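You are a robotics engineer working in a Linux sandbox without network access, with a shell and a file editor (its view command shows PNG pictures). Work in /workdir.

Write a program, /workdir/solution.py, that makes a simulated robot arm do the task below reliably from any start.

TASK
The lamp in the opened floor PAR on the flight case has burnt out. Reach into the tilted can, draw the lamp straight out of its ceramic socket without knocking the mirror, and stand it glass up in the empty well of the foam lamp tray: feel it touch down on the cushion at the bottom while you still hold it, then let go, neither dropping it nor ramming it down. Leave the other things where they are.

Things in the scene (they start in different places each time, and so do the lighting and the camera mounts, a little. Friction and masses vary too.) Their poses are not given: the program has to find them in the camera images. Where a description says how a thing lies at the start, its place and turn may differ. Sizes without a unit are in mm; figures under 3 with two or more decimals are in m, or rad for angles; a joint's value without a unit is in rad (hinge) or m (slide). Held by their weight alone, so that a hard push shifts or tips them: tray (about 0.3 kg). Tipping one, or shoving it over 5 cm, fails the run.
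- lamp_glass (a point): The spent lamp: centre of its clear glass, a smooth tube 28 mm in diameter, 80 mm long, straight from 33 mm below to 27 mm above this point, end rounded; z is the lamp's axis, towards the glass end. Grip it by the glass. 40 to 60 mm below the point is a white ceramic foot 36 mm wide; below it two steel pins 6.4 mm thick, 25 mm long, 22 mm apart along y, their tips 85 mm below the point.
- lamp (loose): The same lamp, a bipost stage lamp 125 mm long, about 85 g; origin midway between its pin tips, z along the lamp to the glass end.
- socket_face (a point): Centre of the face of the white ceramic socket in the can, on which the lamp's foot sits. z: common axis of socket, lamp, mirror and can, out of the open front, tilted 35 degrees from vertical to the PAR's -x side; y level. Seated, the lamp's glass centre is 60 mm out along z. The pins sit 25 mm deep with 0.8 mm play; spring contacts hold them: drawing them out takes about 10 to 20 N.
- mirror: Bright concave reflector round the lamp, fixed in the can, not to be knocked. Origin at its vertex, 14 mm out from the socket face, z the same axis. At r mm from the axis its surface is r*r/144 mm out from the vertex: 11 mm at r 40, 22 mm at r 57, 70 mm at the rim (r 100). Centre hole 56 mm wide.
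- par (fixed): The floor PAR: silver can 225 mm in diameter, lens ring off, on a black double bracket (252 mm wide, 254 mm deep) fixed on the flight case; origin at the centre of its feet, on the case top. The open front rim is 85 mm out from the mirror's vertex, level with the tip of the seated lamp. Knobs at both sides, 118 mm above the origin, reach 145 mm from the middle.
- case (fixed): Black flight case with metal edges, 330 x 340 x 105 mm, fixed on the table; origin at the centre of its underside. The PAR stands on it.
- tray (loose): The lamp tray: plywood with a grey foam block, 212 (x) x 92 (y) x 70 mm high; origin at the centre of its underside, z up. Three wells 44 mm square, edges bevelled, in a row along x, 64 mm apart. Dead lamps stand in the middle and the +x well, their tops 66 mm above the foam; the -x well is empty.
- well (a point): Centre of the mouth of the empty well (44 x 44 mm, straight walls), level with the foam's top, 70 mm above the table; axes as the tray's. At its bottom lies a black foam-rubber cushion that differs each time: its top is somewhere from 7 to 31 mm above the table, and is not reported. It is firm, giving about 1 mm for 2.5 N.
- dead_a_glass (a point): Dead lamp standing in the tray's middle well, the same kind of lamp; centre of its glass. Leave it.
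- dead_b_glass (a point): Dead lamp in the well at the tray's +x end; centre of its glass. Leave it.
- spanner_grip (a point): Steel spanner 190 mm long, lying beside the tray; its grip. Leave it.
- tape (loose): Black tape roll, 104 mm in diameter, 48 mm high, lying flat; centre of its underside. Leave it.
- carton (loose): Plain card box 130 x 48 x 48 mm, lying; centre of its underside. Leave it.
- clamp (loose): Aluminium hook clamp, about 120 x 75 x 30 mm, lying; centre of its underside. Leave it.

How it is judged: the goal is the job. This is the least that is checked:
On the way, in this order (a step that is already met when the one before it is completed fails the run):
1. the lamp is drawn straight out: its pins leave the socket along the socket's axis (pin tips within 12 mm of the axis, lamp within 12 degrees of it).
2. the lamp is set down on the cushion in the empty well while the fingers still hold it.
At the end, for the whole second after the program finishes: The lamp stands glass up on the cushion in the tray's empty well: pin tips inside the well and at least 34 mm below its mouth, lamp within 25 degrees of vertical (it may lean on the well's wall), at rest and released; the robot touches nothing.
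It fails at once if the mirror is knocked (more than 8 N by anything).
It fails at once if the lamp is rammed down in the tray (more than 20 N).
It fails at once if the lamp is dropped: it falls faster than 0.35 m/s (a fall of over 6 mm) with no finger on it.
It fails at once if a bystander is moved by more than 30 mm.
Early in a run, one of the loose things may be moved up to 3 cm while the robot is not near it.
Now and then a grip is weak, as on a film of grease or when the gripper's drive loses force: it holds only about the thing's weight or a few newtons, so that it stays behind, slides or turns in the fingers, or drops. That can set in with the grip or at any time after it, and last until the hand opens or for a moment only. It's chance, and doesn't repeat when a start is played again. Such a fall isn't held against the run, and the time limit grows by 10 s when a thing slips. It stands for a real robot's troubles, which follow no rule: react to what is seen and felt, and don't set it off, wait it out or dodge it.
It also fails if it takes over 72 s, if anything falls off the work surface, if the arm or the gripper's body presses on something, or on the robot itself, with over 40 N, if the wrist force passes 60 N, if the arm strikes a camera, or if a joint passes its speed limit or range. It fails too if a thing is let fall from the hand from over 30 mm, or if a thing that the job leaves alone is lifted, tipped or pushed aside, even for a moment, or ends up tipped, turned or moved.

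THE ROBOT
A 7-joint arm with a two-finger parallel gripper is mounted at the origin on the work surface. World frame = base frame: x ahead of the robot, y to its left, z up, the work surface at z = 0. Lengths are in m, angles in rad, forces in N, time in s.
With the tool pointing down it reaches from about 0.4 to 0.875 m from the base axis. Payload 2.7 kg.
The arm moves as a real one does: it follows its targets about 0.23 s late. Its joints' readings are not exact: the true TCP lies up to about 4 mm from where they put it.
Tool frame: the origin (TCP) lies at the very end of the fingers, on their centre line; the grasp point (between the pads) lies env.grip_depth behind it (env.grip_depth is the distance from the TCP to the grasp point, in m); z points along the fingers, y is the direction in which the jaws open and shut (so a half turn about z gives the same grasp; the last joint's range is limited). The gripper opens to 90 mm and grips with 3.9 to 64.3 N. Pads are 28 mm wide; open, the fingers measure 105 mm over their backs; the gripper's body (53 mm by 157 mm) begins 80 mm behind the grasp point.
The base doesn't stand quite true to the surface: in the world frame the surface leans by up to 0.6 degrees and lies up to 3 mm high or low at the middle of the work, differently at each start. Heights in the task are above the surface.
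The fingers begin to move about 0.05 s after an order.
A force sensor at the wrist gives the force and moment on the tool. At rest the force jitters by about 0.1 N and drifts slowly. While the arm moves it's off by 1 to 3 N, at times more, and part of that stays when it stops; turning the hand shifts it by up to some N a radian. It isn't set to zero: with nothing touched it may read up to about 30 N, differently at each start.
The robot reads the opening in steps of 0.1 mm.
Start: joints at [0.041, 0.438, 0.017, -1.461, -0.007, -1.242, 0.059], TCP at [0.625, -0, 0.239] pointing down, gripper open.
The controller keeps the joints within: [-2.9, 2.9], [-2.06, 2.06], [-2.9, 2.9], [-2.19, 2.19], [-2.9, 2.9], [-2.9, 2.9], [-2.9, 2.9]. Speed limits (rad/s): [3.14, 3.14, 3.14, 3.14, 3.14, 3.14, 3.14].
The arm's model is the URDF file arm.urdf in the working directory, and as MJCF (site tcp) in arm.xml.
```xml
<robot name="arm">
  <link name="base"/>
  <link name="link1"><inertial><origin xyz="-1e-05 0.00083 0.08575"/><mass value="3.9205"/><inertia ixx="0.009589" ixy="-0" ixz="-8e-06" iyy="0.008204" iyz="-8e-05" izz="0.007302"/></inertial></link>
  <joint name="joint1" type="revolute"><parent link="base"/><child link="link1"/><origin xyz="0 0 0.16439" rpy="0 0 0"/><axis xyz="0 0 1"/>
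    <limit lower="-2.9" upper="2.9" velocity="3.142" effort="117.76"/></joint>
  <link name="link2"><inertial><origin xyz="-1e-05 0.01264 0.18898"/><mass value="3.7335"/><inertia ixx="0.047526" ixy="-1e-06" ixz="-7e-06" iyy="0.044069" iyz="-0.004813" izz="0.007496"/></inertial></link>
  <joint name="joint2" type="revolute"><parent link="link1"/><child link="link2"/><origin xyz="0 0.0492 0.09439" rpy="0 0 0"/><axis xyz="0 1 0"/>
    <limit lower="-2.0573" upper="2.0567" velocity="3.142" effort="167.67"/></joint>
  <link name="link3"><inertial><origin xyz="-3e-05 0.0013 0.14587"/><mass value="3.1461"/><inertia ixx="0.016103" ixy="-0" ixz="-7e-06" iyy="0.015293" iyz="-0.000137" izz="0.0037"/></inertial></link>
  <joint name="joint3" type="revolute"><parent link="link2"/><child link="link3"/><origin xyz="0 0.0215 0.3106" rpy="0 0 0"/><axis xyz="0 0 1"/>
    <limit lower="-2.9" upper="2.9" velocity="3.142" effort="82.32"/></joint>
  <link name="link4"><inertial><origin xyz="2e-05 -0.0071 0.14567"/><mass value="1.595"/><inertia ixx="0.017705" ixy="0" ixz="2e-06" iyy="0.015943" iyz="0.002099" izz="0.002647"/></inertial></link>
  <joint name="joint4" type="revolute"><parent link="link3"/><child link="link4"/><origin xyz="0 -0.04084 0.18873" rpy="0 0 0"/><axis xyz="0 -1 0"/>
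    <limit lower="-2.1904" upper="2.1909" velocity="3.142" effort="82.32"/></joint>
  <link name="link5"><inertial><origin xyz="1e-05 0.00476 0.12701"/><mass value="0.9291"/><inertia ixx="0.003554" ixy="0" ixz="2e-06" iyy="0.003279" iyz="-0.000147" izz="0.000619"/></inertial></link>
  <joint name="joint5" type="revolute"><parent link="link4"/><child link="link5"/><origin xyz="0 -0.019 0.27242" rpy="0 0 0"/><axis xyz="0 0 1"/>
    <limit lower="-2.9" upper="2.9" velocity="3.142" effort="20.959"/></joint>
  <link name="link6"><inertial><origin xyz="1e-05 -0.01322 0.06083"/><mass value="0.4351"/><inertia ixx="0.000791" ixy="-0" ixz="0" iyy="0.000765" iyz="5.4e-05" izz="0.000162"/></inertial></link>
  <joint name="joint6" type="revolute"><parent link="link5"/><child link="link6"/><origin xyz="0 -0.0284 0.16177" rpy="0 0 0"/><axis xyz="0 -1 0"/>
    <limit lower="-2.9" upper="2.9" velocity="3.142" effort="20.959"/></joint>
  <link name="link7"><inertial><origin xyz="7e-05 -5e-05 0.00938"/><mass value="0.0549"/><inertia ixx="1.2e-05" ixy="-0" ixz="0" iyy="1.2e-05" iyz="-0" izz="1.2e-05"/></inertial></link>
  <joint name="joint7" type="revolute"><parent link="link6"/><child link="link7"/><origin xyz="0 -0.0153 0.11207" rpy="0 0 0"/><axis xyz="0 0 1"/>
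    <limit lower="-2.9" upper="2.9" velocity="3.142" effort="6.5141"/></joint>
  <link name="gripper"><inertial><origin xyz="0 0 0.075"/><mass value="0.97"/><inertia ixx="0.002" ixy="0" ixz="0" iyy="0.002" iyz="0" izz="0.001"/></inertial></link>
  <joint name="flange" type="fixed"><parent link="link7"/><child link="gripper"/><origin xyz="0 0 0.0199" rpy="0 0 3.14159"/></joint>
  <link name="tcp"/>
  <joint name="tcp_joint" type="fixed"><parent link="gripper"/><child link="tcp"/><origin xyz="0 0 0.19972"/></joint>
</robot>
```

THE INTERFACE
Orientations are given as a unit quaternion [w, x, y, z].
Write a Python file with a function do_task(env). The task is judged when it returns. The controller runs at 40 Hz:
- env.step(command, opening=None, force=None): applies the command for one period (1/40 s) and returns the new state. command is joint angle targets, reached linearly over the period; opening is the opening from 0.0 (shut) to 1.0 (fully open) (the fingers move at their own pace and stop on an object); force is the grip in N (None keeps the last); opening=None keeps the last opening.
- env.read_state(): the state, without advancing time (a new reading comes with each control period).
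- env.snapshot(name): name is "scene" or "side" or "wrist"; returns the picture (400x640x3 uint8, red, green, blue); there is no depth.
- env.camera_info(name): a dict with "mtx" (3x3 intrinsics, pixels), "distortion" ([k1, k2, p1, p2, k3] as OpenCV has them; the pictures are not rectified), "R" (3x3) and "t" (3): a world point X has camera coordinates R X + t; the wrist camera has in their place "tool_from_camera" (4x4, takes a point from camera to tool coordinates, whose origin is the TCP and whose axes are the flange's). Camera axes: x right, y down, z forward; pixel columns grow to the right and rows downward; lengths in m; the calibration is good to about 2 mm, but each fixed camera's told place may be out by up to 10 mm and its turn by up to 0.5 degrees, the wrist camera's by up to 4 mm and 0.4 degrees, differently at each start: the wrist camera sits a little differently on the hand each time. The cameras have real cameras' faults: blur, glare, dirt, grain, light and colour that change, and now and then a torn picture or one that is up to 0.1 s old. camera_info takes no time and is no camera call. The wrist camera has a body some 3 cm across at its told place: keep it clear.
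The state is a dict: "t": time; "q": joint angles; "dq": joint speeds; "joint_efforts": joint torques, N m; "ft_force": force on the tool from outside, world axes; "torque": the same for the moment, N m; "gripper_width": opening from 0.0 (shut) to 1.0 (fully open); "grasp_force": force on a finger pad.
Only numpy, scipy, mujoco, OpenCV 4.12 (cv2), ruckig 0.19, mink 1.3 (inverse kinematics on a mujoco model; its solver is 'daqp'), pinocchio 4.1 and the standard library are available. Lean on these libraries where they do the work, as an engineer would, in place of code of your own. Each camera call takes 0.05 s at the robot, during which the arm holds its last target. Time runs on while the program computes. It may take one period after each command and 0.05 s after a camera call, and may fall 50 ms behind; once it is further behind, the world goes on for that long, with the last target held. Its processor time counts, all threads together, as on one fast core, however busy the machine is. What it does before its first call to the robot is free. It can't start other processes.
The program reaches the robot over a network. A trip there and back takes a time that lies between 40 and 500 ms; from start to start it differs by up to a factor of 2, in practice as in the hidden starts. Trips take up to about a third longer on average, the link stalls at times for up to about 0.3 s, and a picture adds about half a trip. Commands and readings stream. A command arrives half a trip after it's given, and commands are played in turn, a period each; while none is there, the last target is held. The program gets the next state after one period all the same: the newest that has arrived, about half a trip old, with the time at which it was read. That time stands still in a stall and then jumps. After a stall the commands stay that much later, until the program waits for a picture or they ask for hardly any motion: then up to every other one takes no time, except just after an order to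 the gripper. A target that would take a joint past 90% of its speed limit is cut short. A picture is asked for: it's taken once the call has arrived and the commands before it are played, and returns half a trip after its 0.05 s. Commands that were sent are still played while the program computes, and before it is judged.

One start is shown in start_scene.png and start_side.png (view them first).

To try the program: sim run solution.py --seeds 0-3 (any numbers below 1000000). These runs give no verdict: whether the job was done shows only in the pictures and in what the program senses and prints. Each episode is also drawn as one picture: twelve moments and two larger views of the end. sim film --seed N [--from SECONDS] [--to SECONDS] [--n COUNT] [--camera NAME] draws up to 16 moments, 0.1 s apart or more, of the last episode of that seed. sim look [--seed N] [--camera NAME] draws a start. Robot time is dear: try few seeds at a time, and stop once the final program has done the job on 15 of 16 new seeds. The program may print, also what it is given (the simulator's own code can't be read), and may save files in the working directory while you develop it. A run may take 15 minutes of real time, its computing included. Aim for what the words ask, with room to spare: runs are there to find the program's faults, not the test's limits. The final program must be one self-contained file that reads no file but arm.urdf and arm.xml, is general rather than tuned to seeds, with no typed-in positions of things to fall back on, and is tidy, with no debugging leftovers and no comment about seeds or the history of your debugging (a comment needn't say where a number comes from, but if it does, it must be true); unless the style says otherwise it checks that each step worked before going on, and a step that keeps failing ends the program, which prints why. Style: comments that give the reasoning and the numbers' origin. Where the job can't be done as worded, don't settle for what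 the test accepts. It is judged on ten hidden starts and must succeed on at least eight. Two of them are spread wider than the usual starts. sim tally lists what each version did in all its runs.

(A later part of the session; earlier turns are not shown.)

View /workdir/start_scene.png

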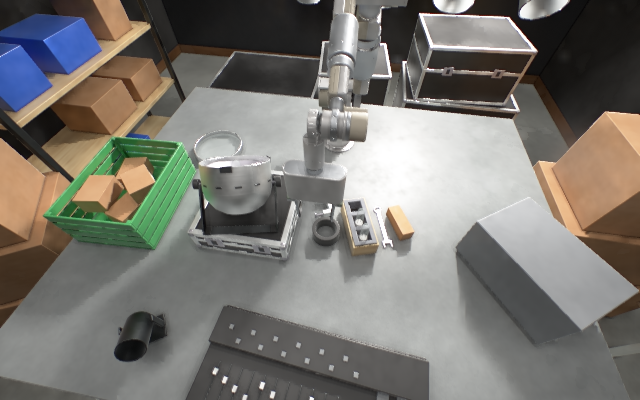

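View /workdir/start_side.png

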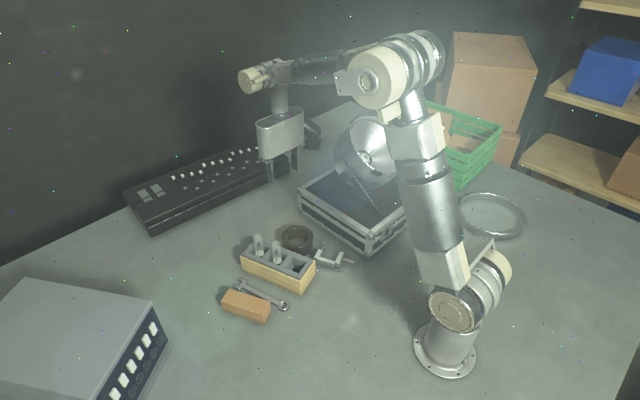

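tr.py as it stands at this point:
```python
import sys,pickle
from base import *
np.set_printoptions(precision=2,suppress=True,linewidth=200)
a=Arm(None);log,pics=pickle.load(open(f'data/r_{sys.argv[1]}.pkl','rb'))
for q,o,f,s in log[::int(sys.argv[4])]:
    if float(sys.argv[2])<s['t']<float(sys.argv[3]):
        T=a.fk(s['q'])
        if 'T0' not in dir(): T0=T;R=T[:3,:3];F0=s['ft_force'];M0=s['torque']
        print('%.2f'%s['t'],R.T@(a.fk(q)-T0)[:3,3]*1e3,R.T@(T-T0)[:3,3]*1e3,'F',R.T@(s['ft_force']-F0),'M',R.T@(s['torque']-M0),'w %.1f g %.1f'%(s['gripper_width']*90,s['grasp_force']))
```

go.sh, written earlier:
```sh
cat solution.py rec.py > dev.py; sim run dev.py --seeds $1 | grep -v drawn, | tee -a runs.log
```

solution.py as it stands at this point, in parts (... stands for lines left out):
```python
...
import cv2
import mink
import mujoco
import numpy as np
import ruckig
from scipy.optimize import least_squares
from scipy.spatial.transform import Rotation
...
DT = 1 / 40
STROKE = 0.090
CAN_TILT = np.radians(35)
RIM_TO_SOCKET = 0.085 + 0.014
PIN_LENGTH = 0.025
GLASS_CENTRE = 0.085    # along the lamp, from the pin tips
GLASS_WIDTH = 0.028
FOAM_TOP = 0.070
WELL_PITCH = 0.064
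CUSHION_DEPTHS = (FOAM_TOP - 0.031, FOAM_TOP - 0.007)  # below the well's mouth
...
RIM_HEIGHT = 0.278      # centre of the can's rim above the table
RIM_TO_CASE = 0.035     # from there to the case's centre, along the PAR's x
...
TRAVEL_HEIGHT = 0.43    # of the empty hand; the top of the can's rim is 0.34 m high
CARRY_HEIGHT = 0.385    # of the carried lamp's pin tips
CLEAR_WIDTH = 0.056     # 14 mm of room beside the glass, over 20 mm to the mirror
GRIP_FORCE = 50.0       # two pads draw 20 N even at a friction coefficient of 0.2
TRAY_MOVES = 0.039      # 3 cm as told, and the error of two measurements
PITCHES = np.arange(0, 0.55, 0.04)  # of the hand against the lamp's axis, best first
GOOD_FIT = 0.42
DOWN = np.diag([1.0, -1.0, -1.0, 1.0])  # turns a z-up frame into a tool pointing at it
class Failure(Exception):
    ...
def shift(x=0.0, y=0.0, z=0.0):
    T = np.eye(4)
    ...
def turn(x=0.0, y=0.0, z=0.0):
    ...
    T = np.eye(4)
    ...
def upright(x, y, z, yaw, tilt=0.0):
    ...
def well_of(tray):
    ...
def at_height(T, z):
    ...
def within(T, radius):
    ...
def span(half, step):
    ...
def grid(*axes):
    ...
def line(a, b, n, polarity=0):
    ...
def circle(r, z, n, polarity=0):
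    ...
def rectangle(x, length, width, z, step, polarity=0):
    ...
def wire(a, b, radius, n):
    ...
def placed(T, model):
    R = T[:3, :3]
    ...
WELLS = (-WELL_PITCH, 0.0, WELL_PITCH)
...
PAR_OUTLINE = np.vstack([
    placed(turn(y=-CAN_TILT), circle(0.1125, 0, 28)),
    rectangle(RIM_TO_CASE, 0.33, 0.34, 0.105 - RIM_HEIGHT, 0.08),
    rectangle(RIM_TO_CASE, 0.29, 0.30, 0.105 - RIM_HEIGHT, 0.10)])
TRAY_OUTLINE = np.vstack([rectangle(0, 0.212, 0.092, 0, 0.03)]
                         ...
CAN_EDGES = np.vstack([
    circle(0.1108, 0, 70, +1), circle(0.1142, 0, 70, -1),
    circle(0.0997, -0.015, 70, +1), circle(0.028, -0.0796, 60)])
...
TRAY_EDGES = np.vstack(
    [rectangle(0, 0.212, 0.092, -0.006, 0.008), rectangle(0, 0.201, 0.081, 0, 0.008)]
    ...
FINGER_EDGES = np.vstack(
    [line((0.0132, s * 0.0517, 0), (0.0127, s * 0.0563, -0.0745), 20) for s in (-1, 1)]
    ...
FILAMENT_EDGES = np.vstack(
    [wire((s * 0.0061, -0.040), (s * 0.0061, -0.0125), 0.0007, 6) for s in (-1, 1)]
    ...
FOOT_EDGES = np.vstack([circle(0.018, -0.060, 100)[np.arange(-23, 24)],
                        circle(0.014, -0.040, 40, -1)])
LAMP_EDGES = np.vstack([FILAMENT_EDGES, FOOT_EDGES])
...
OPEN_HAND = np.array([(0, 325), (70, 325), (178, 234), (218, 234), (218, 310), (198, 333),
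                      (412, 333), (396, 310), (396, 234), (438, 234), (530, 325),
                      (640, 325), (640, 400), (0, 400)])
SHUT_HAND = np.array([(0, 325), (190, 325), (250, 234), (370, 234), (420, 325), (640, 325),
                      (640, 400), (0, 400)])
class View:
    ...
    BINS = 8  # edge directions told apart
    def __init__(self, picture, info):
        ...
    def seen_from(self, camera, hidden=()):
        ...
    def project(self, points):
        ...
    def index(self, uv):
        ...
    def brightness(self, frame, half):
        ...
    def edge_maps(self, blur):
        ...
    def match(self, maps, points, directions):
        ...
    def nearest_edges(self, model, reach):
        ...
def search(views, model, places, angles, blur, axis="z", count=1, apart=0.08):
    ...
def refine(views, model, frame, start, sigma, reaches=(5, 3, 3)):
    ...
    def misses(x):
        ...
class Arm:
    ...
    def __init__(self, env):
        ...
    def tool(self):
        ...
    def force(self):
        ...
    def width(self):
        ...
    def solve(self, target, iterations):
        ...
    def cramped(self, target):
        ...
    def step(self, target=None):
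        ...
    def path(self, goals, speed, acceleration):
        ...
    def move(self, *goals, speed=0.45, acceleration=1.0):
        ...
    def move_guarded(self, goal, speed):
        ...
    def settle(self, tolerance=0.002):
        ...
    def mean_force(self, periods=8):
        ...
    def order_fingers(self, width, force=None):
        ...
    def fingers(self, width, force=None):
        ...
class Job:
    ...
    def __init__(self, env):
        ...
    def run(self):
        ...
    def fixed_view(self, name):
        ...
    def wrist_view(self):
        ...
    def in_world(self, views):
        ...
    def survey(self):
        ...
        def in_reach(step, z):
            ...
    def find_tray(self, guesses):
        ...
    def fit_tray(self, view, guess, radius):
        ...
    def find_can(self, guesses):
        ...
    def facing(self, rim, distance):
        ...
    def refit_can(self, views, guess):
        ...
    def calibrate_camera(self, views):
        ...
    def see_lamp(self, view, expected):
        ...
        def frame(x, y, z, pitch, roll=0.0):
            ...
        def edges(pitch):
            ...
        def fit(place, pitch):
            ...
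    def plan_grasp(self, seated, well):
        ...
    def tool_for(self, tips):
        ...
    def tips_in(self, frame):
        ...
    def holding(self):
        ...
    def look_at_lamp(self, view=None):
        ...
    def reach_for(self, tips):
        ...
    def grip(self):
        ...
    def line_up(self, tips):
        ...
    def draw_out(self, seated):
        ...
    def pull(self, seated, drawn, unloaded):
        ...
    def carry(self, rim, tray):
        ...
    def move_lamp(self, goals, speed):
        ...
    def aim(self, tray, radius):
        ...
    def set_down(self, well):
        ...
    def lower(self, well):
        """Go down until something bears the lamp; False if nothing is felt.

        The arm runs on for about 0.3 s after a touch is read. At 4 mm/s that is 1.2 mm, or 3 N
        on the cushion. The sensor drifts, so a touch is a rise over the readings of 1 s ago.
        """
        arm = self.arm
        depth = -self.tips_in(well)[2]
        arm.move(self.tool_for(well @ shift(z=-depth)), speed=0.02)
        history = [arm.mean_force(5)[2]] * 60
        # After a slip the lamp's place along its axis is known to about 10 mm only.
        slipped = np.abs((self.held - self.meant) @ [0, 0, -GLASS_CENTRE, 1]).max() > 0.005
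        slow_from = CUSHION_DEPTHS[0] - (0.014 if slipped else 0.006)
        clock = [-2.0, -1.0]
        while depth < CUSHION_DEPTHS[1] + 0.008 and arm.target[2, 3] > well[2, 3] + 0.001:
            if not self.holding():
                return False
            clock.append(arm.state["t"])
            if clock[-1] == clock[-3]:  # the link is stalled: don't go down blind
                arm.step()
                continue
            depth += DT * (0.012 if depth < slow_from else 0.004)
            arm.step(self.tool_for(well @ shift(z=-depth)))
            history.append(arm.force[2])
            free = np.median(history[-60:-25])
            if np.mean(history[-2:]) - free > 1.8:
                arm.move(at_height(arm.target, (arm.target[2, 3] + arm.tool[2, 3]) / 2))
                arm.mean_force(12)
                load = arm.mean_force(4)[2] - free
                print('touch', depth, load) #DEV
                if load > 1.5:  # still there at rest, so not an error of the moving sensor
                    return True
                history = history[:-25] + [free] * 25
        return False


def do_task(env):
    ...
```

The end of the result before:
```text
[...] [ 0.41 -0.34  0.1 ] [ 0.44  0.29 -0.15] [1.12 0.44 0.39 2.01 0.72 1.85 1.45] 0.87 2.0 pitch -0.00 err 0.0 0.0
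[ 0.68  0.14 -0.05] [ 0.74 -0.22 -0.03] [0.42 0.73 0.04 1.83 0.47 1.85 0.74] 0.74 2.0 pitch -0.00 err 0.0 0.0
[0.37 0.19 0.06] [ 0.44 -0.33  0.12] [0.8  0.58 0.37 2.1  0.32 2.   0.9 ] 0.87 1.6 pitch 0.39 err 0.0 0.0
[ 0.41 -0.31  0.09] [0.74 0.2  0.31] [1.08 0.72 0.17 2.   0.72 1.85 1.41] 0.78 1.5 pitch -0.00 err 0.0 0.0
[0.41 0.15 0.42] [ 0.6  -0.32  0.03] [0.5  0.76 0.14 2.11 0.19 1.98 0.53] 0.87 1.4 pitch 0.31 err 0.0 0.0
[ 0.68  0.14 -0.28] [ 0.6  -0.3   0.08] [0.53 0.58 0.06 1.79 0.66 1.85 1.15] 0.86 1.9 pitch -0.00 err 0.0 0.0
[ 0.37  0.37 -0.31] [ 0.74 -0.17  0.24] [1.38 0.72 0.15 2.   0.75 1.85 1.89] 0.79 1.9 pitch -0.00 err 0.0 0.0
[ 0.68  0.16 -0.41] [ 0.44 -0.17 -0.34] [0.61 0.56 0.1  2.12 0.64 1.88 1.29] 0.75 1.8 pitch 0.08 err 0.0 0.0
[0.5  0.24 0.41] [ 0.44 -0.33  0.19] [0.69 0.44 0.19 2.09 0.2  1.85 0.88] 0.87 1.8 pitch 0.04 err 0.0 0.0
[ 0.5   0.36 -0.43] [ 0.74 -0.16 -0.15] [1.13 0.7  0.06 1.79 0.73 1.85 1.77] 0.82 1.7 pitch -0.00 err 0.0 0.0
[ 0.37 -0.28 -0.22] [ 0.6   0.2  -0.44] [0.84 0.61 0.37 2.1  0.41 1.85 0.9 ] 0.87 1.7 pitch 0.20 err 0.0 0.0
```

```bash
cd /workdir; sh go.sh 11 | cut -c1-130; cat > brief.sh <<'E'
sh go.sh $1 | grep -v '^    tray\|^    cal\|^    lamp\|printed' | sed 's/(forces.*limit)//' | cut -c1-200
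E
sh brief.sh 16-20
```

```text
seed 11: ran (46.43 s, 5.13 s of it while the program computed)
  peaks (forces smoothed over 0.04 s; joint_speed as a share of its limit): {'wrist_N': 7.07, 'joint_speed': 0.46}
  printed:
    tray [ 0.4984 -0.2828  0.0667 -0.2633] 0.7342657342657343 56.036385 218.62283
    tray [ 0.5005 -0.2812  0.066  -0.2624] 0.7295081967213115 46.21755 234.45682
    can [ 0.4028  0.1726  0.2743 -0.0552  0.6153] 0.8008658008658008 12.1583
    cal [-0.0022  0.0015 -0.0012] 0.7317073170731707
    can [ 0.4045  0.1743  0.2745 -0.0514  0.6211] 0.5330073349633252 14.2
    pitch 0.36
    lamp [-0.0001  0.0006 -0.0006  0.0009 -0.001 ] 0.34176198329146806 17.1833
      searched [-0.002   0.001   0.0047  0.0404 -0.0037] 0.7390007986266661
    pull 7.247384758096188 1.6879405456517957
    lamp [-0.0002 -0.0005  0.0033 -0.0202  0.0027] 0.5315126941764423 22.6667
      searched [-0.001  -0.0005  0.0022  0.0284 -0.0026] 0.8351582449210713
    drawn 0.03519262818277667
    tray [ 0.5018 -0.2801  0.065  -0.2601] 0.6666666666666666 37.912445 201.75345
    lamp [-0.0002  0.0001  0.0002 -0.0027 -0.0009] 0.8577144303878883 27.85
    tray [ 0.5026 -0.2785  0.0646 -0.2587] 0.6783216783216783 45.296047 151.92697
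    lamp [-0.0001 -0.      0.     -0.0065  0.0014] 0.8850100248143173 29.85
    touch 0.06226154246816839 4.380340161511685
    lamp [-0.0001  0.      0.0002 -0.0125 -0.0017] 0.6058924949611421 41.3
      searched [-0.003   0.0001 -0.0018 -0.0388 -0.0021] 0.6492117419402952
    down True True [ 0.0004 -0.0003 -0.0634]
    lamp [ 0.      0.0006  0.0008  0.0087 -0.0134] 0.5863726296034505 43.0583
      searched [ 0.      0.0006  0.0008  0.0087 -0.0134] 0.5863726296034505
    stands 0.000259537149762689 -2.9024768105087237e-05 -0.06259031698239034
    Done: the lamp stands on the cushion in the well.
    data/r_127034.pkl
1 run
seed 16: ran (46.92 s, 4.44 s of it while the program computed)
  peaks : {'wrist_N': 7.69, 'joint_speed': 0.47}
    can [ 0.514  -0.2502  0.2834 -0.2082  0.6121] 0.7379679144385026 12.0167
    can [ 0.5163 -0.25    0.2836 -0.2138  0.617 ] 0.6253443526170799 13.9917
    pitch 0.0
    pull 7.835683102053948 8.41832252170693
      searched [ 0.0002  0.0001 -0.0007  0.0052 -0.0023] 0.62479094127713
    drawn 0.03221501000029715
    touch 0.06778378530462498 4.59228443840861
    down True True [ 0.0001  0.0005 -0.0668]
      searched [-0.0013  0.0013  0.0002 -0.0059 -0.0072] 0.8465309391278716
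    stands -0.001137040986008378 0.0006524008899725724 -0.06662617982517026
    Done: the lamp stands on the cushion in the well.
    data/r_106560.pkl
seed 17: ran (41.22 s, 4.26 s of it while the program computed)
  peaks : {'wrist_N': 7.52, 'joint_speed': 0.51}
    can [ 0.4458  0.1911  0.2871 -0.189   0.6149] 0.6306306306306306 11.725
    can [ 0.4442  0.1913  0.2844 -0.1868  0.6148] 0.5429292929292929 13.5083
    pitch 0.2
      searched [-0.0015  0.0002  0.0014 -0.0208 -0.0151] 0.7536783279444743
    pull 7.8567941324824355 1.7389646199889042
      searched [-0.001  -0.0002  0.0027  0.0152 -0.007 ] 0.7439055793312861
    drawn 0.03570224303767869
    touch 0.053386877568569684 3.6937420298269137
    down True True [ 0.0004 -0.0003 -0.0525]
    stands 0.0002499702101344417 -0.00016648769035950458 -0.05209656588211553
    Done: the lamp stands on the cushion in the well.
    data/r_86824.pkl
seed 18: ran (52.87 s, 3.88 s of it while the program computed)
  peaks : {'wrist_N': 7.64, 'joint_speed': 0.51}
    can [ 0.6139 -0.2183  0.283   0.0617  0.6152] 0.6214953271028038 11.9667
    can [ 0.6166 -0.2178  0.2825  0.0768  0.6206] 0.5419847328244275 13.825
    pitch 0.0
    pull 0.802444383249653 1.2863537317071085
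      searched [ 0.0001 -0.0002 -0.0125  0.0027  0.0057] 0.7218128865070844
    drawn 0.0005749945775886944
    The lamp stayed in its socket; gripping again.
    pull 6.978077313484937 3.789797917748073
    drawn 0.03386657113161466
    touch 0.06714163051443363 4.2670784929994525
    down True True [-0.0001  0.0004 -0.0666]
    stands 7.855877748826241e-05 0.000432478008831847 -0.06556908735496245
    Done: the lamp stands on the cushion in the well.
    data/r_116580.pkl
seed 19: ran (41.08 s, 2.95 s of it while the program computed)
  peaks : {'wrist_N': 7.13, 'joint_speed': 0.49}
    can [ 0.5443 -0.3355  0.2778 -0.1392  0.6157] 0.7076271186440678 12.075
    can [ 0.5438 -0.3373  0.2793 -0.1292  0.6172] 0.6057692307692307 14.4583
    pitch 0.0
    pull 7.492388946901778 6.589566525348322
    drawn 0.03410099119588503
    touch 0.04803410912315283 3.9702962361917713
    down True True [ 0.0002 -0.0001 -0.0472]
    stands 0.00014686947396019655 -0.00015169684637473749 -0.046054568598912354
    Done: the lamp stands on the cushion in the well.
    data/r_102922.pkl
seed 20: ran (47.03 s, 3.67 s of it while the program computed)
  peaks : {'wrist_N': 7.14, 'joint_speed': 0.44}
    can [ 0.5181 -0.2416  0.2829 -0.0866  0.6148] 0.7264150943396226 12.5833
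    can [ 0.5182 -0.2409  0.2824 -0.0884  0.6192] 0.5319693094629157 14.5083
    pitch 0.0
      searched [ 0.0008  0.0003 -0.0044 -0.011   0.001 ] 0.7558154658259257
    pull 6.641281328348631 3.643940376056292
    drawn 0.02995638672776417
    touch 0.06510243060369068 4.870045583248339
    down True True [ 0.0003 -0.0002 -0.0636]
      searched [-0.0019 -0.0006  0.0037  0.1577 -0.0132] 0.6985362513642547
    stands -0.0011292457832285472 -0.00024217392919933568 -0.059825627275771495
    Done: the lamp stands on the cushion in the well.
    data/r_88559.pkl
5 run
```

```bash
cd /workdir; cat > weak.py <<'E'
import pickle,glob,numpy as np,os
for f in sorted(glob.glob('data/r_*'),key=os.path.getmtime):
    log=pickle.load(open(f,'rb'))[0];S=[l[3] for l in log]
    h=[s for s in S if .28<s['gripper_width']<.325]
    w=[s for s in h if s['grasp_force']<40]
    if len(w)>6: print(f,'grip',h[0]['t'],[(round(s['t'],1),round(s['grasp_force'],1)) for s in w[::max(1,len(w)//8)]])
E
python3 weak.py
sed -i 's/while depth < CUSHION_DEPTHS\[1\] + 0.008 and arm.target\[2, 3\] > well\[2, 3\] + 0.001/while depth < CUSHION_DEPTHS[1] + 0.012 and arm.target[2, 3] > well[2, 3] - 0.003/' solution.py
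cat > inj.py <<'E'

_carry=Job.carry;_lower=Job.lower;_ml=Job.move_lamp
def _mode(self): return {92304:'well',114219:'slide',128044:'weak'}[int(abs(self.env.pics[0][2]['t'][0])*1e6)]
def _c(self,rim,tray):
    d={'well':(.03,0),'slide':(-.03,0),'weak':(0,.03)}[_mode(self)]
    return _carry(self,rim,np.r_[(upright(*tray)@shift(*d))[:3,3],tray[3]+.1])
def _l(self,well):
    if not hasattr(self,'once'):
        self.once=1;e=self.env;st=e.step;n=[0];m=_mode(self);z=[None]
        def step(q,opening=None,force=None):
            n[0]+=1
            if m=='well': opening={95:.36,105:0}.get(n[0],opening)
            if m=='slide': opening={75:.33,79:0}.get(n[0],opening)
            if m=='weak':
                if n[0]==100: opening,force=0,3.9
                if opening and n[0]>100: n[0]=10000
            s=st(q,opening,force)
            if m=='weak' and 100<=n[0]<10000:
                if z[0] is None: z[0]=s['ft_force'].copy()
                s=dict(s,ft_force=z[0]+(s['ft_force']-z[0])*.1)
            return s
        e.step=step
    return _lower(self,well)
Job.carry=_c;Job.lower=_l
E
cat solution.py rec.py inj.py > devi.py; sim run devi.py --seeds 6-8 | cut -c1-170 | grep -v 'can \|cal '
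```

```text
data/r_111203.pkl grip 19.3 [(19.3, 10.1), (19.4, 10.0), (19.5, 10.0), (19.7, 10.0), (19.8, 10.0), (20.8, 8.1), (20.9, 7.9), (21.0, 7.9), (21.1, 7.9), (41.1, 1.7)]
data/r_78732.pkl grip 18.725 [(18.7, 0.0), (18.8, 10.0), (18.8, 10.0), (18.9, 10.0), (18.9, 10.0), (19.0, 10.0), (19.0, 10.0), (19.1, 10.0), (19.1, 10.0), (19.2, 10.0), (19.2, 10.0), (40.2, 0.0)]
data/r_106296.pkl grip 16.6 [(16.6, 2.0), (16.9, 8.4), (17.0, 6.1), (17.1, 6.1), (17.1, 6.1), (17.2, 6.1), (17.3, 6.1), (17.4, 6.1), (17.4, 6.1)]
data/r_152506.pkl grip 18.6583 [(18.7, 3.8), (19.0, 11.8), (19.1, 4.9), (19.1, 4.5), (19.2, 4.5), (19.2, 4.5), (19.3, 4.5), (19.3, 4.5), (19.4, 4.5), (19.4, 4.5), (19.5, 4.5), (38.5, 1.8)]
data/r_116580.pkl grip 19.2333 [(19.4, 28.0), (19.6, 6.0), (19.8, 6.0), (19.9, 6.0), (20.1, 6.0), (20.3, 6.0), (20.5, 6.0), (21.5, 6.0), (48.9, 25.1)]
seed 6: ran (37.05 s, 4.59 s of it while the program computed)
  peaks (forces smoothed over 0.04 s; joint_speed as a share of its limit): {'wrist_N': 7.5, 'joint_speed': 0.52}
  printed:
    tray [ 0.5957 -0.2743  0.0712 -0.1207] 0.7377622377622378 120.01419 227.92993
    tray [ 0.5979 -0.2728  0.0726 -0.1186] 0.75 107.017586 234.66196
    pitch 0.04
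    lamp [ 0.0003  0.0003 -0.0006 -0.0321 -0.0029] 0.5535449360944789 16.6667
      searched [-0.0021 -0.0001  0.0013  0.0036 -0.0079] 0.7175201530014862
    pull 7.976859589724817 1.8674100961580726
    lamp [-0.0003 -0.0002  0.0009  0.0137  0.0011] 0.8343019453610375 21.6833
    drawn 0.03400698483130109
    tray [ 0.5978 -0.2719  0.0708 -0.1184] 0.7192118226600985 70.77989 223.97992
    lamp [-0.0003  0.     -0.0006  0.      0.0004] 0.817204474176088 26.2167
    tray [ 0.5993 -0.2705  0.0705 -0.1169] 0.7133757961783439 147.18063 236.0218
    lamp [-0.0002  0.     -0.0001 -0.0046 -0.0005] 0.8784571330737162 28.0833
    touch 0.02913225446743581 6.7358992752615015
    lamp [ 0.     -0.0002 -0.0023 -0.0089 -0.001 ] 0.6228940590070556 31.9417
      searched [-0.0034 -0.0001 -0.0107 -0.0306  0.0015] 0.7286225934851742
    down True True [-0.0002 -0.0003 -0.0384]
    lamp [-0.     -0.0001  0.0012 -0.0111 -0.0018] 0.3596891132761431 33.7583
      searched [-0.0015  0.0002 -0.0055 -0.0931 -0.0055] 0.8736954665692297
    stands -0.0012057398364863706 -2.6150232042843557e-05 -0.044278078834549206
    Done: the lamp stands on the cushion in the well.
    data/r_92304.pkl
seed 7: ran (38.69 s, 4.84 s of it while the program computed)
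  peaks (forces smoothed over 0.04 s; joint_speed as a share of its limit): {'wrist_N': 7.64, 'joint_speed': 0.52}
  printed:
    tray [ 0.5329  0.151   0.0707 -0.0847] 0.7447552447552448 31.794144 211.16264
    tray [ 0.5334  0.1524  0.0711 -0.0814] 0.696 32.40767 223.54451
    pitch 0.0
    lamp [ 0.0006  0.0005 -0.0017  0.0028 -0.0055] 0.8184199656933823 16.9083
    pull 7.49453532183494 1.9037601636751993
    lamp [ 0.0004  0.0002 -0.0027  0.01   -0.0021] 0.7105209357132561 22.0333
    drawn 0.030273681807041486
    tray [ 0.5343  0.1521  0.0718 -0.0815] 0.71875 28.020731 188.18669
    lamp [ 0.0003 -0.      0.0001 -0.0046 -0.0013] 0.6516058093231907 26.3083
      searched [ 0.0011 -0.0001  0.0019 -0.0021 -0.0017] 0.6734827370253892
    tray [ 0.5344  0.1542  0.0718 -0.0816] 0.64375 146.60019 211.65697
    lamp [ 0.0003 -0.      0.0007 -0.01   -0.0013] 0.7823176300811538 29.225
    touch 0.020954226305275003 8.398960396223277
    lamp [-0.0002  0.0006  0.0012  0.0214 -0.0003] 0.2169904187815773 33.8583
      searched [ 0.0029 -0.0002 -0.0264  0.0319  0.0014] 0.8144056184249328
    down True True [ 0.0001  0.0007 -0.0456]
    lamp [ 0.0008  0.0009  0.0011 -0.0106  0.0031] 0.8628471979973646 35.7
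    stands -0.00035609240187644783 0.0006093076253693338 -0.04477960125857331
    Done: the lamp stands on the cushion in the well.
    data/r_114219.pkl
seed 8: ran (55.73 s, 5.5 s of it while the program computed)
  peaks (forces smoothed over 0.04 s; joint_speed as a share of its limit): {'wrist_N': 13.48, 'joint_speed': 0.48}
  printed:
    tray [ 0.5531 -0.2809  0.0686 -0.0968] 0.6888111888111889 48.385803 220.3923
    tray [ 0.5542 -0.2794  0.0683 -0.0942] 0.644 53.74043 227.74083
    pitch 0.0
    lamp [-0.     -0.0002  0.002  -0.0033  0.0003] 0.23345423765466392 17.3417
      searched [-0.0014  0.0023 -0.0004 -0.0165 -0.0054] 0.7707828731773445
    pull 2.167352281722553 1.7138908282382694
    lamp [ 0.0003  0.0002 -0.0029  0.0222 -0.0118] 0.5573767934187722 21.2667
      searched [-0.0019 -0.0002 -0.0125 -0.005  -0.0023] 0.6834226419817854
    drawn 0.000567812690421346
    The lamp stayed in its socket; gripping again.
    lamp [-0.0008  0.0017  0.0004 -0.0059  0.0162] 0.27543101691010524 24.1833
      searched [-0.0011  0.0012  0.0027 -0.0003 -0.0111] 0.7851950361120886
    pull 7.074802029537307 2.0219728521100966
    lamp [-0.0004 -0.0001  0.0035  0.0036 -0.0069] 0.7172239643795754 29.125
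    drawn 0.03646251519666251
    tray [ 0.5555 -0.2805  0.0689 -0.0915] 0.6730769230769231 34.49909 221.25786
    lamp [-0.0001  0.      0.0002  0.0031  0.0011] 0.8527290151966779 33.7583
    tray [ 0.5549 -0.2783  0.0679 -0.0916] 0.7025316455696202 165.69998 186.74869
    lamp [ 0.     -0.      0.0003 -0.005  -0.001 ] 0.8790765520552614 35.825
    lamp [-0.0001  0.0003  0.0004 -0.0008 -0.0049] 0.4157573674782066 50.9083
      searched [-0.0017  0.0002  0.0205 -0.01    0.0107] 0.7485494455280886
    down False True [ 0.0001  0.0009 -0.0503]
    lamp [ 0.0003  0.0008  0.0015  0.0082 -0.0174] 0.8274277659724709 52.4167
    stands -0.00034663326571537554 5.215714799341315e-05 -0.049398554381194934
    The lamp slid in the fingers before a touch was felt; setting it down again.
    Stopped: the fingers meet something on the way to the lamp.
    data/r_128044.pkl
seed 6 drawn, picture: /workdir/pics/film_38_6.png
seed 7 drawn, picture: /workdir/pics/film_38_7.png
seed 8 drawn, picture: /workdir/pics/film_38_8.png
3 run
```

```bash
cd /workdir; python3 tr.py 128044 42 52 16 | cut -c1-150; cat > t14.py <<'E'
from solution import *
import pickle,glob
np.set_printoptions(precision=3,suppress=True,linewidth=200)
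for f in sorted(glob.glob('data/r_*')):
    pics=pickle.load(open(f,'rb'))[1]
    class E:
        def camera_info(s,n): return [p for p in pics if p[0]==n][0][2]
        def snapshot(s,n): return [p for p in pics if p[0]==n][0][1]
    J=Job.__new__(Job);J.env=E();J.arm=type('A',(),dict(target=np.eye(4),move=lambda *a:0,settle=lambda *a:0))
    c,t=J.survey();V=[J.fixed_view(n) for n in ('scene','side')]
    def sc(x,m,b): m=placed(upright(*x),m);return np.array([v.match(v.edge_maps(b),m[None,:,:3],m[:,3:6])[0] for v in V])
    print(f[7:-4],c[0],sc(c[0],PAR_OUTLINE,2.),'x%.1f'%(sc(c[0],PAR_OUTLINE,2.).sum()/sc(c[1],PAR_OUTLINE,2.).sum()),t[0],sc(t[0],TRAY_OUTLINE,1.3),'x%.1f'%(sc(t[0],TRAY_OUTLINE,1.3).sum()/sc(t[1],TRAY_OUTLINE,1.3).sum()))
E
python3 t14.py
```

```text
42.08 [-0.43  0.26  2.  ] [0. 0. 0.] F [0. 0. 0.] M [0. 0. 0.] w 27.9 g 3.9
42.48 [-0.43  0.27  3.6 ] [0.72 0.28 0.88] F [ 0.33 -0.14 -3.89] M [ 0.13  0.05 -0.03] w 27.9 g 3.9
42.88 [-0.43  0.29  5.2 ] [0.63 0.27 2.51] F [ 0.33 -0.53 -3.97] M [ 0.14  0.05 -0.02] w 27.9 g 3.9
43.28 [-0.44  0.3   6.8 ] [0.61 0.29 4.12] F [ 0.53 -0.64 -3.9 ] M [ 0.15  0.05 -0.03] w 27.9 g 3.9
43.68 [-0.44  0.31  8.4 ] [0.59 0.27 5.75] F [ 0.28 -0.64 -3.95] M [ 0.16  0.05 -0.02] w 27.9 g 3.9
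44.08 [-0.45  0.32 10.  ] [0.56 0.29 7.35] F [ 0.49 -1.   -4.27] M [ 0.18  0.05 -0.02] w 27.9 g 3.9
44.48 [-0.45  0.33 11.6 ] [0.56 0.31 8.95] F [ 0.41 -1.05 -3.87] M [ 0.2   0.06 -0.02] w 27.9 g 3.9
44.88 [-0.45  0.34 13.2 ] [ 0.52  0.31 10.54] F [ 0.39 -0.96 -4.05] M [ 0.21  0.04 -0.03] w 27.9 g 3.9
45.27 [-0.46  0.35 14.8 ] [ 0.53  0.31 12.14] F [ 0.4  -0.76 -3.94] M [ 0.23  0.05 -0.01] w 27.9 g 3.9
45.67 [-0.46  0.37 16.4 ] [ 0.47  0.32 13.75] F [ 0.23 -1.18 -3.82] M [ 0.24  0.04 -0.03] w 27.9 g 3.9
46.08 [-0.47  0.38 18.  ] [ 0.47  0.33 15.34] F [ 0.25 -1.07 -3.99] M [ 0.26  0.04 -0.02] w 27.9 g 3.9
46.48 [-0.47  0.39 19.6 ] [ 0.42  0.38 16.96] F [ 0.51 -1.4  -3.81] M [ 0.28  0.07 -0.02] w 27.9 g 3.9
46.88 [-0.48  0.4  21.2 ] [ 0.43  0.34 18.56] F [ 0.41 -1.56 -4.05] M [ 0.3   0.05 -0.03] w 27.9 g 3.9
47.27 [-0.48  0.41 22.8 ] [ 0.4   0.39 20.17] F [ 0.6  -1.74 -3.86] M [ 0.32  0.07 -0.02] w 27.9 g 3.9
47.68 [-0.48  0.42 24.4 ] [ 0.37  0.37 21.81] F [ 0.71 -1.71 -3.76] M [ 0.33  0.04 -0.02] w 27.9 g 3.9
48.08 [-0.49  0.43 26.  ] [ 0.39  0.38 23.4 ] F [ 0.44 -1.71 -3.9 ] M [ 0.34  0.06 -0.03] w 27.9 g 3.9
48.48 [-0.49  0.45 27.6 ] [ 0.35  0.39 25.02] F [ 0.48 -1.67 -3.8 ] M [ 0.32  0.05 -0.02] w 27.9 g 3.9
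48.88 [-0.5   0.46 29.2 ] [ 0.37  0.36 26.64] F [ 0.22 -1.39 -3.98] M [ 0.34  0.06 -0.02] w 27.9 g 4.0
49.28 [-0.5   0.46 30.2 ] [ 0.43  0.4  27.92] F [ 0.18 -3.05 -6.42] M [ 0.62  0.04 -0.02] w 27.9 g 5.2
49.68 [-0.5   0.46 30.2 ] [ 0.53  0.42 28.41] F [-0.34 -4.35 -9.03] M [ 0.85 -0.08 -0.02] w 27.8 g 6.1
50.08 [-0.5   0.46 30.2 ] [ 0.51  0.42 28.44] F [-0.28 -4.34 -9.1 ] M [ 0.86 -0.08 -0.01] w 27.8 g 6.1
50.48 [-0.5   0.46 30.2 ] [ 0.56  0.44 28.42] F [-0.27 -4.22 -9.27] M [ 0.85 -0.08 -0.02] w 27.8 g 6.1
51.91 [-0.5   0.46 30.2 ] [ 0.51  0.6  28.81] F [-0.25 -1.21 -5.5 ] M [ 0.23 -0.07 -0.06] w 29.3 g 5.1
102922 [ 0.536 -0.341  0.278 -0.2  ] [0.229 0.142] x1.6 [0.466 0.184 0.07  0.   ] [0.323 0.186] x1.6
105944 [ 0.58   0.242  0.278 -0.1  ] [0.24  0.215] x2.2 [ 0.538 -0.232  0.07   0.2  ] [0.219 0.284] x1.6
106296 [ 0.481 -0.187  0.278  0.   ] [0.189 0.231] x2.1 [0.626 0.272 0.07  0.3  ] [0.284 0.115] x1.5
106560 [ 0.536 -0.264  0.278  0.   ] [0.158 0.227] x1.6 [0.522 0.176 0.07  0.2  ] [0.196 0.246] x1.8
108711 [ 0.602 -0.198  0.278  0.1  ] [0.134 0.241] x2.2 [0.538 0.152 0.07  0.1  ] [0.224 0.29 ] x1.9
111203 [ 0.525 -0.341  0.278 -0.1  ] [0.181 0.142] x1.7 [0.658 0.224 0.07  0.1  ] [0.201 0.246] x1.7
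114219 [ 0.481 -0.22   0.278  0.   ] [0.276 0.167] x1.8 [ 0.53  0.16  0.07 -0.1 ] [0.268 0.248] x1.7
116580 [ 0.624 -0.198  0.278 -0.1  ] [0.214 0.205] x1.8 [0.53  0.248 0.07  0.1  ] [0.211 0.275] x1.7
126233 [ 0.492 -0.209  0.278  0.1  ] [0.263 0.252] x2.2 [ 0.562  0.216  0.07  -0.2  ] [0.308 0.222] x1.6
127034 [ 0.404  0.176  0.278 -0.1  ] [0.237 0.171] x2.1 [ 0.506 -0.28   0.07  -0.3  ] [0.288 0.16 ] x1.6
128044 [0.514 0.275 0.278 0.   ] [0.207 0.214] x2.1 [ 0.562 -0.28   0.07  -0.1  ] [0.315 0.187] x1.6
131653 [ 0.58   0.22   0.278 -0.1  ] [0.237 0.262] x2.3 [ 0.522 -0.328  0.07  -0.3  ] [0.298 0.237] x1.8
131800 [ 0.602 -0.264  0.278  0.   ] [0.141 0.231] x2.0 [ 0.53  0.16  0.07 -0.3 ] [0.234 0.216] x1.8
152506 [ 0.448 -0.176  0.278  0.   ] [0.198 0.185] x1.8 [ 0.546  0.24   0.07  -0.3  ] [0.289 0.215] x1.5
78732 [ 0.613 -0.253  0.278  0.1  ] [0.272 0.251] x2.4 [ 0.642  0.2    0.07  -0.1  ] [0.332 0.182] x1.5
86704 [ 0.591  0.253  0.278 -0.1  ] [0.239 0.294] x2.5 [ 0.642 -0.296  0.07  -0.1  ] [0.298 0.141] x1.4
86824 [0.448 0.187 0.278 0.   ] [0.217 0.221] x2.4 [ 0.522 -0.24   0.07   0.1  ] [0.296 0.256] x1.9
87129 [ 0.536  0.209  0.278 -0.1  ] [0.211 0.205] x2.1 [ 0.546 -0.304  0.07  -0.2  ] [0.295 0.134] x1.7
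88559 [ 0.525 -0.253  0.278  0.   ] [0.227 0.204] x2.0 [0.554 0.208 0.07  0.3  ] [0.298 0.277] x1.8
92304 [0.426 0.297 0.278 0.   ] [0.184 0.2  ] x2.1 [ 0.602 -0.272  0.07  -0.1  ] [0.312 0.275] x2.1
96616 [ 0.437 -0.209  0.278  0.   ] [0.199 0.184] x1.7 [ 0.482  0.264  0.07  -0.3  ] [0.31  0.261] x1.6
```

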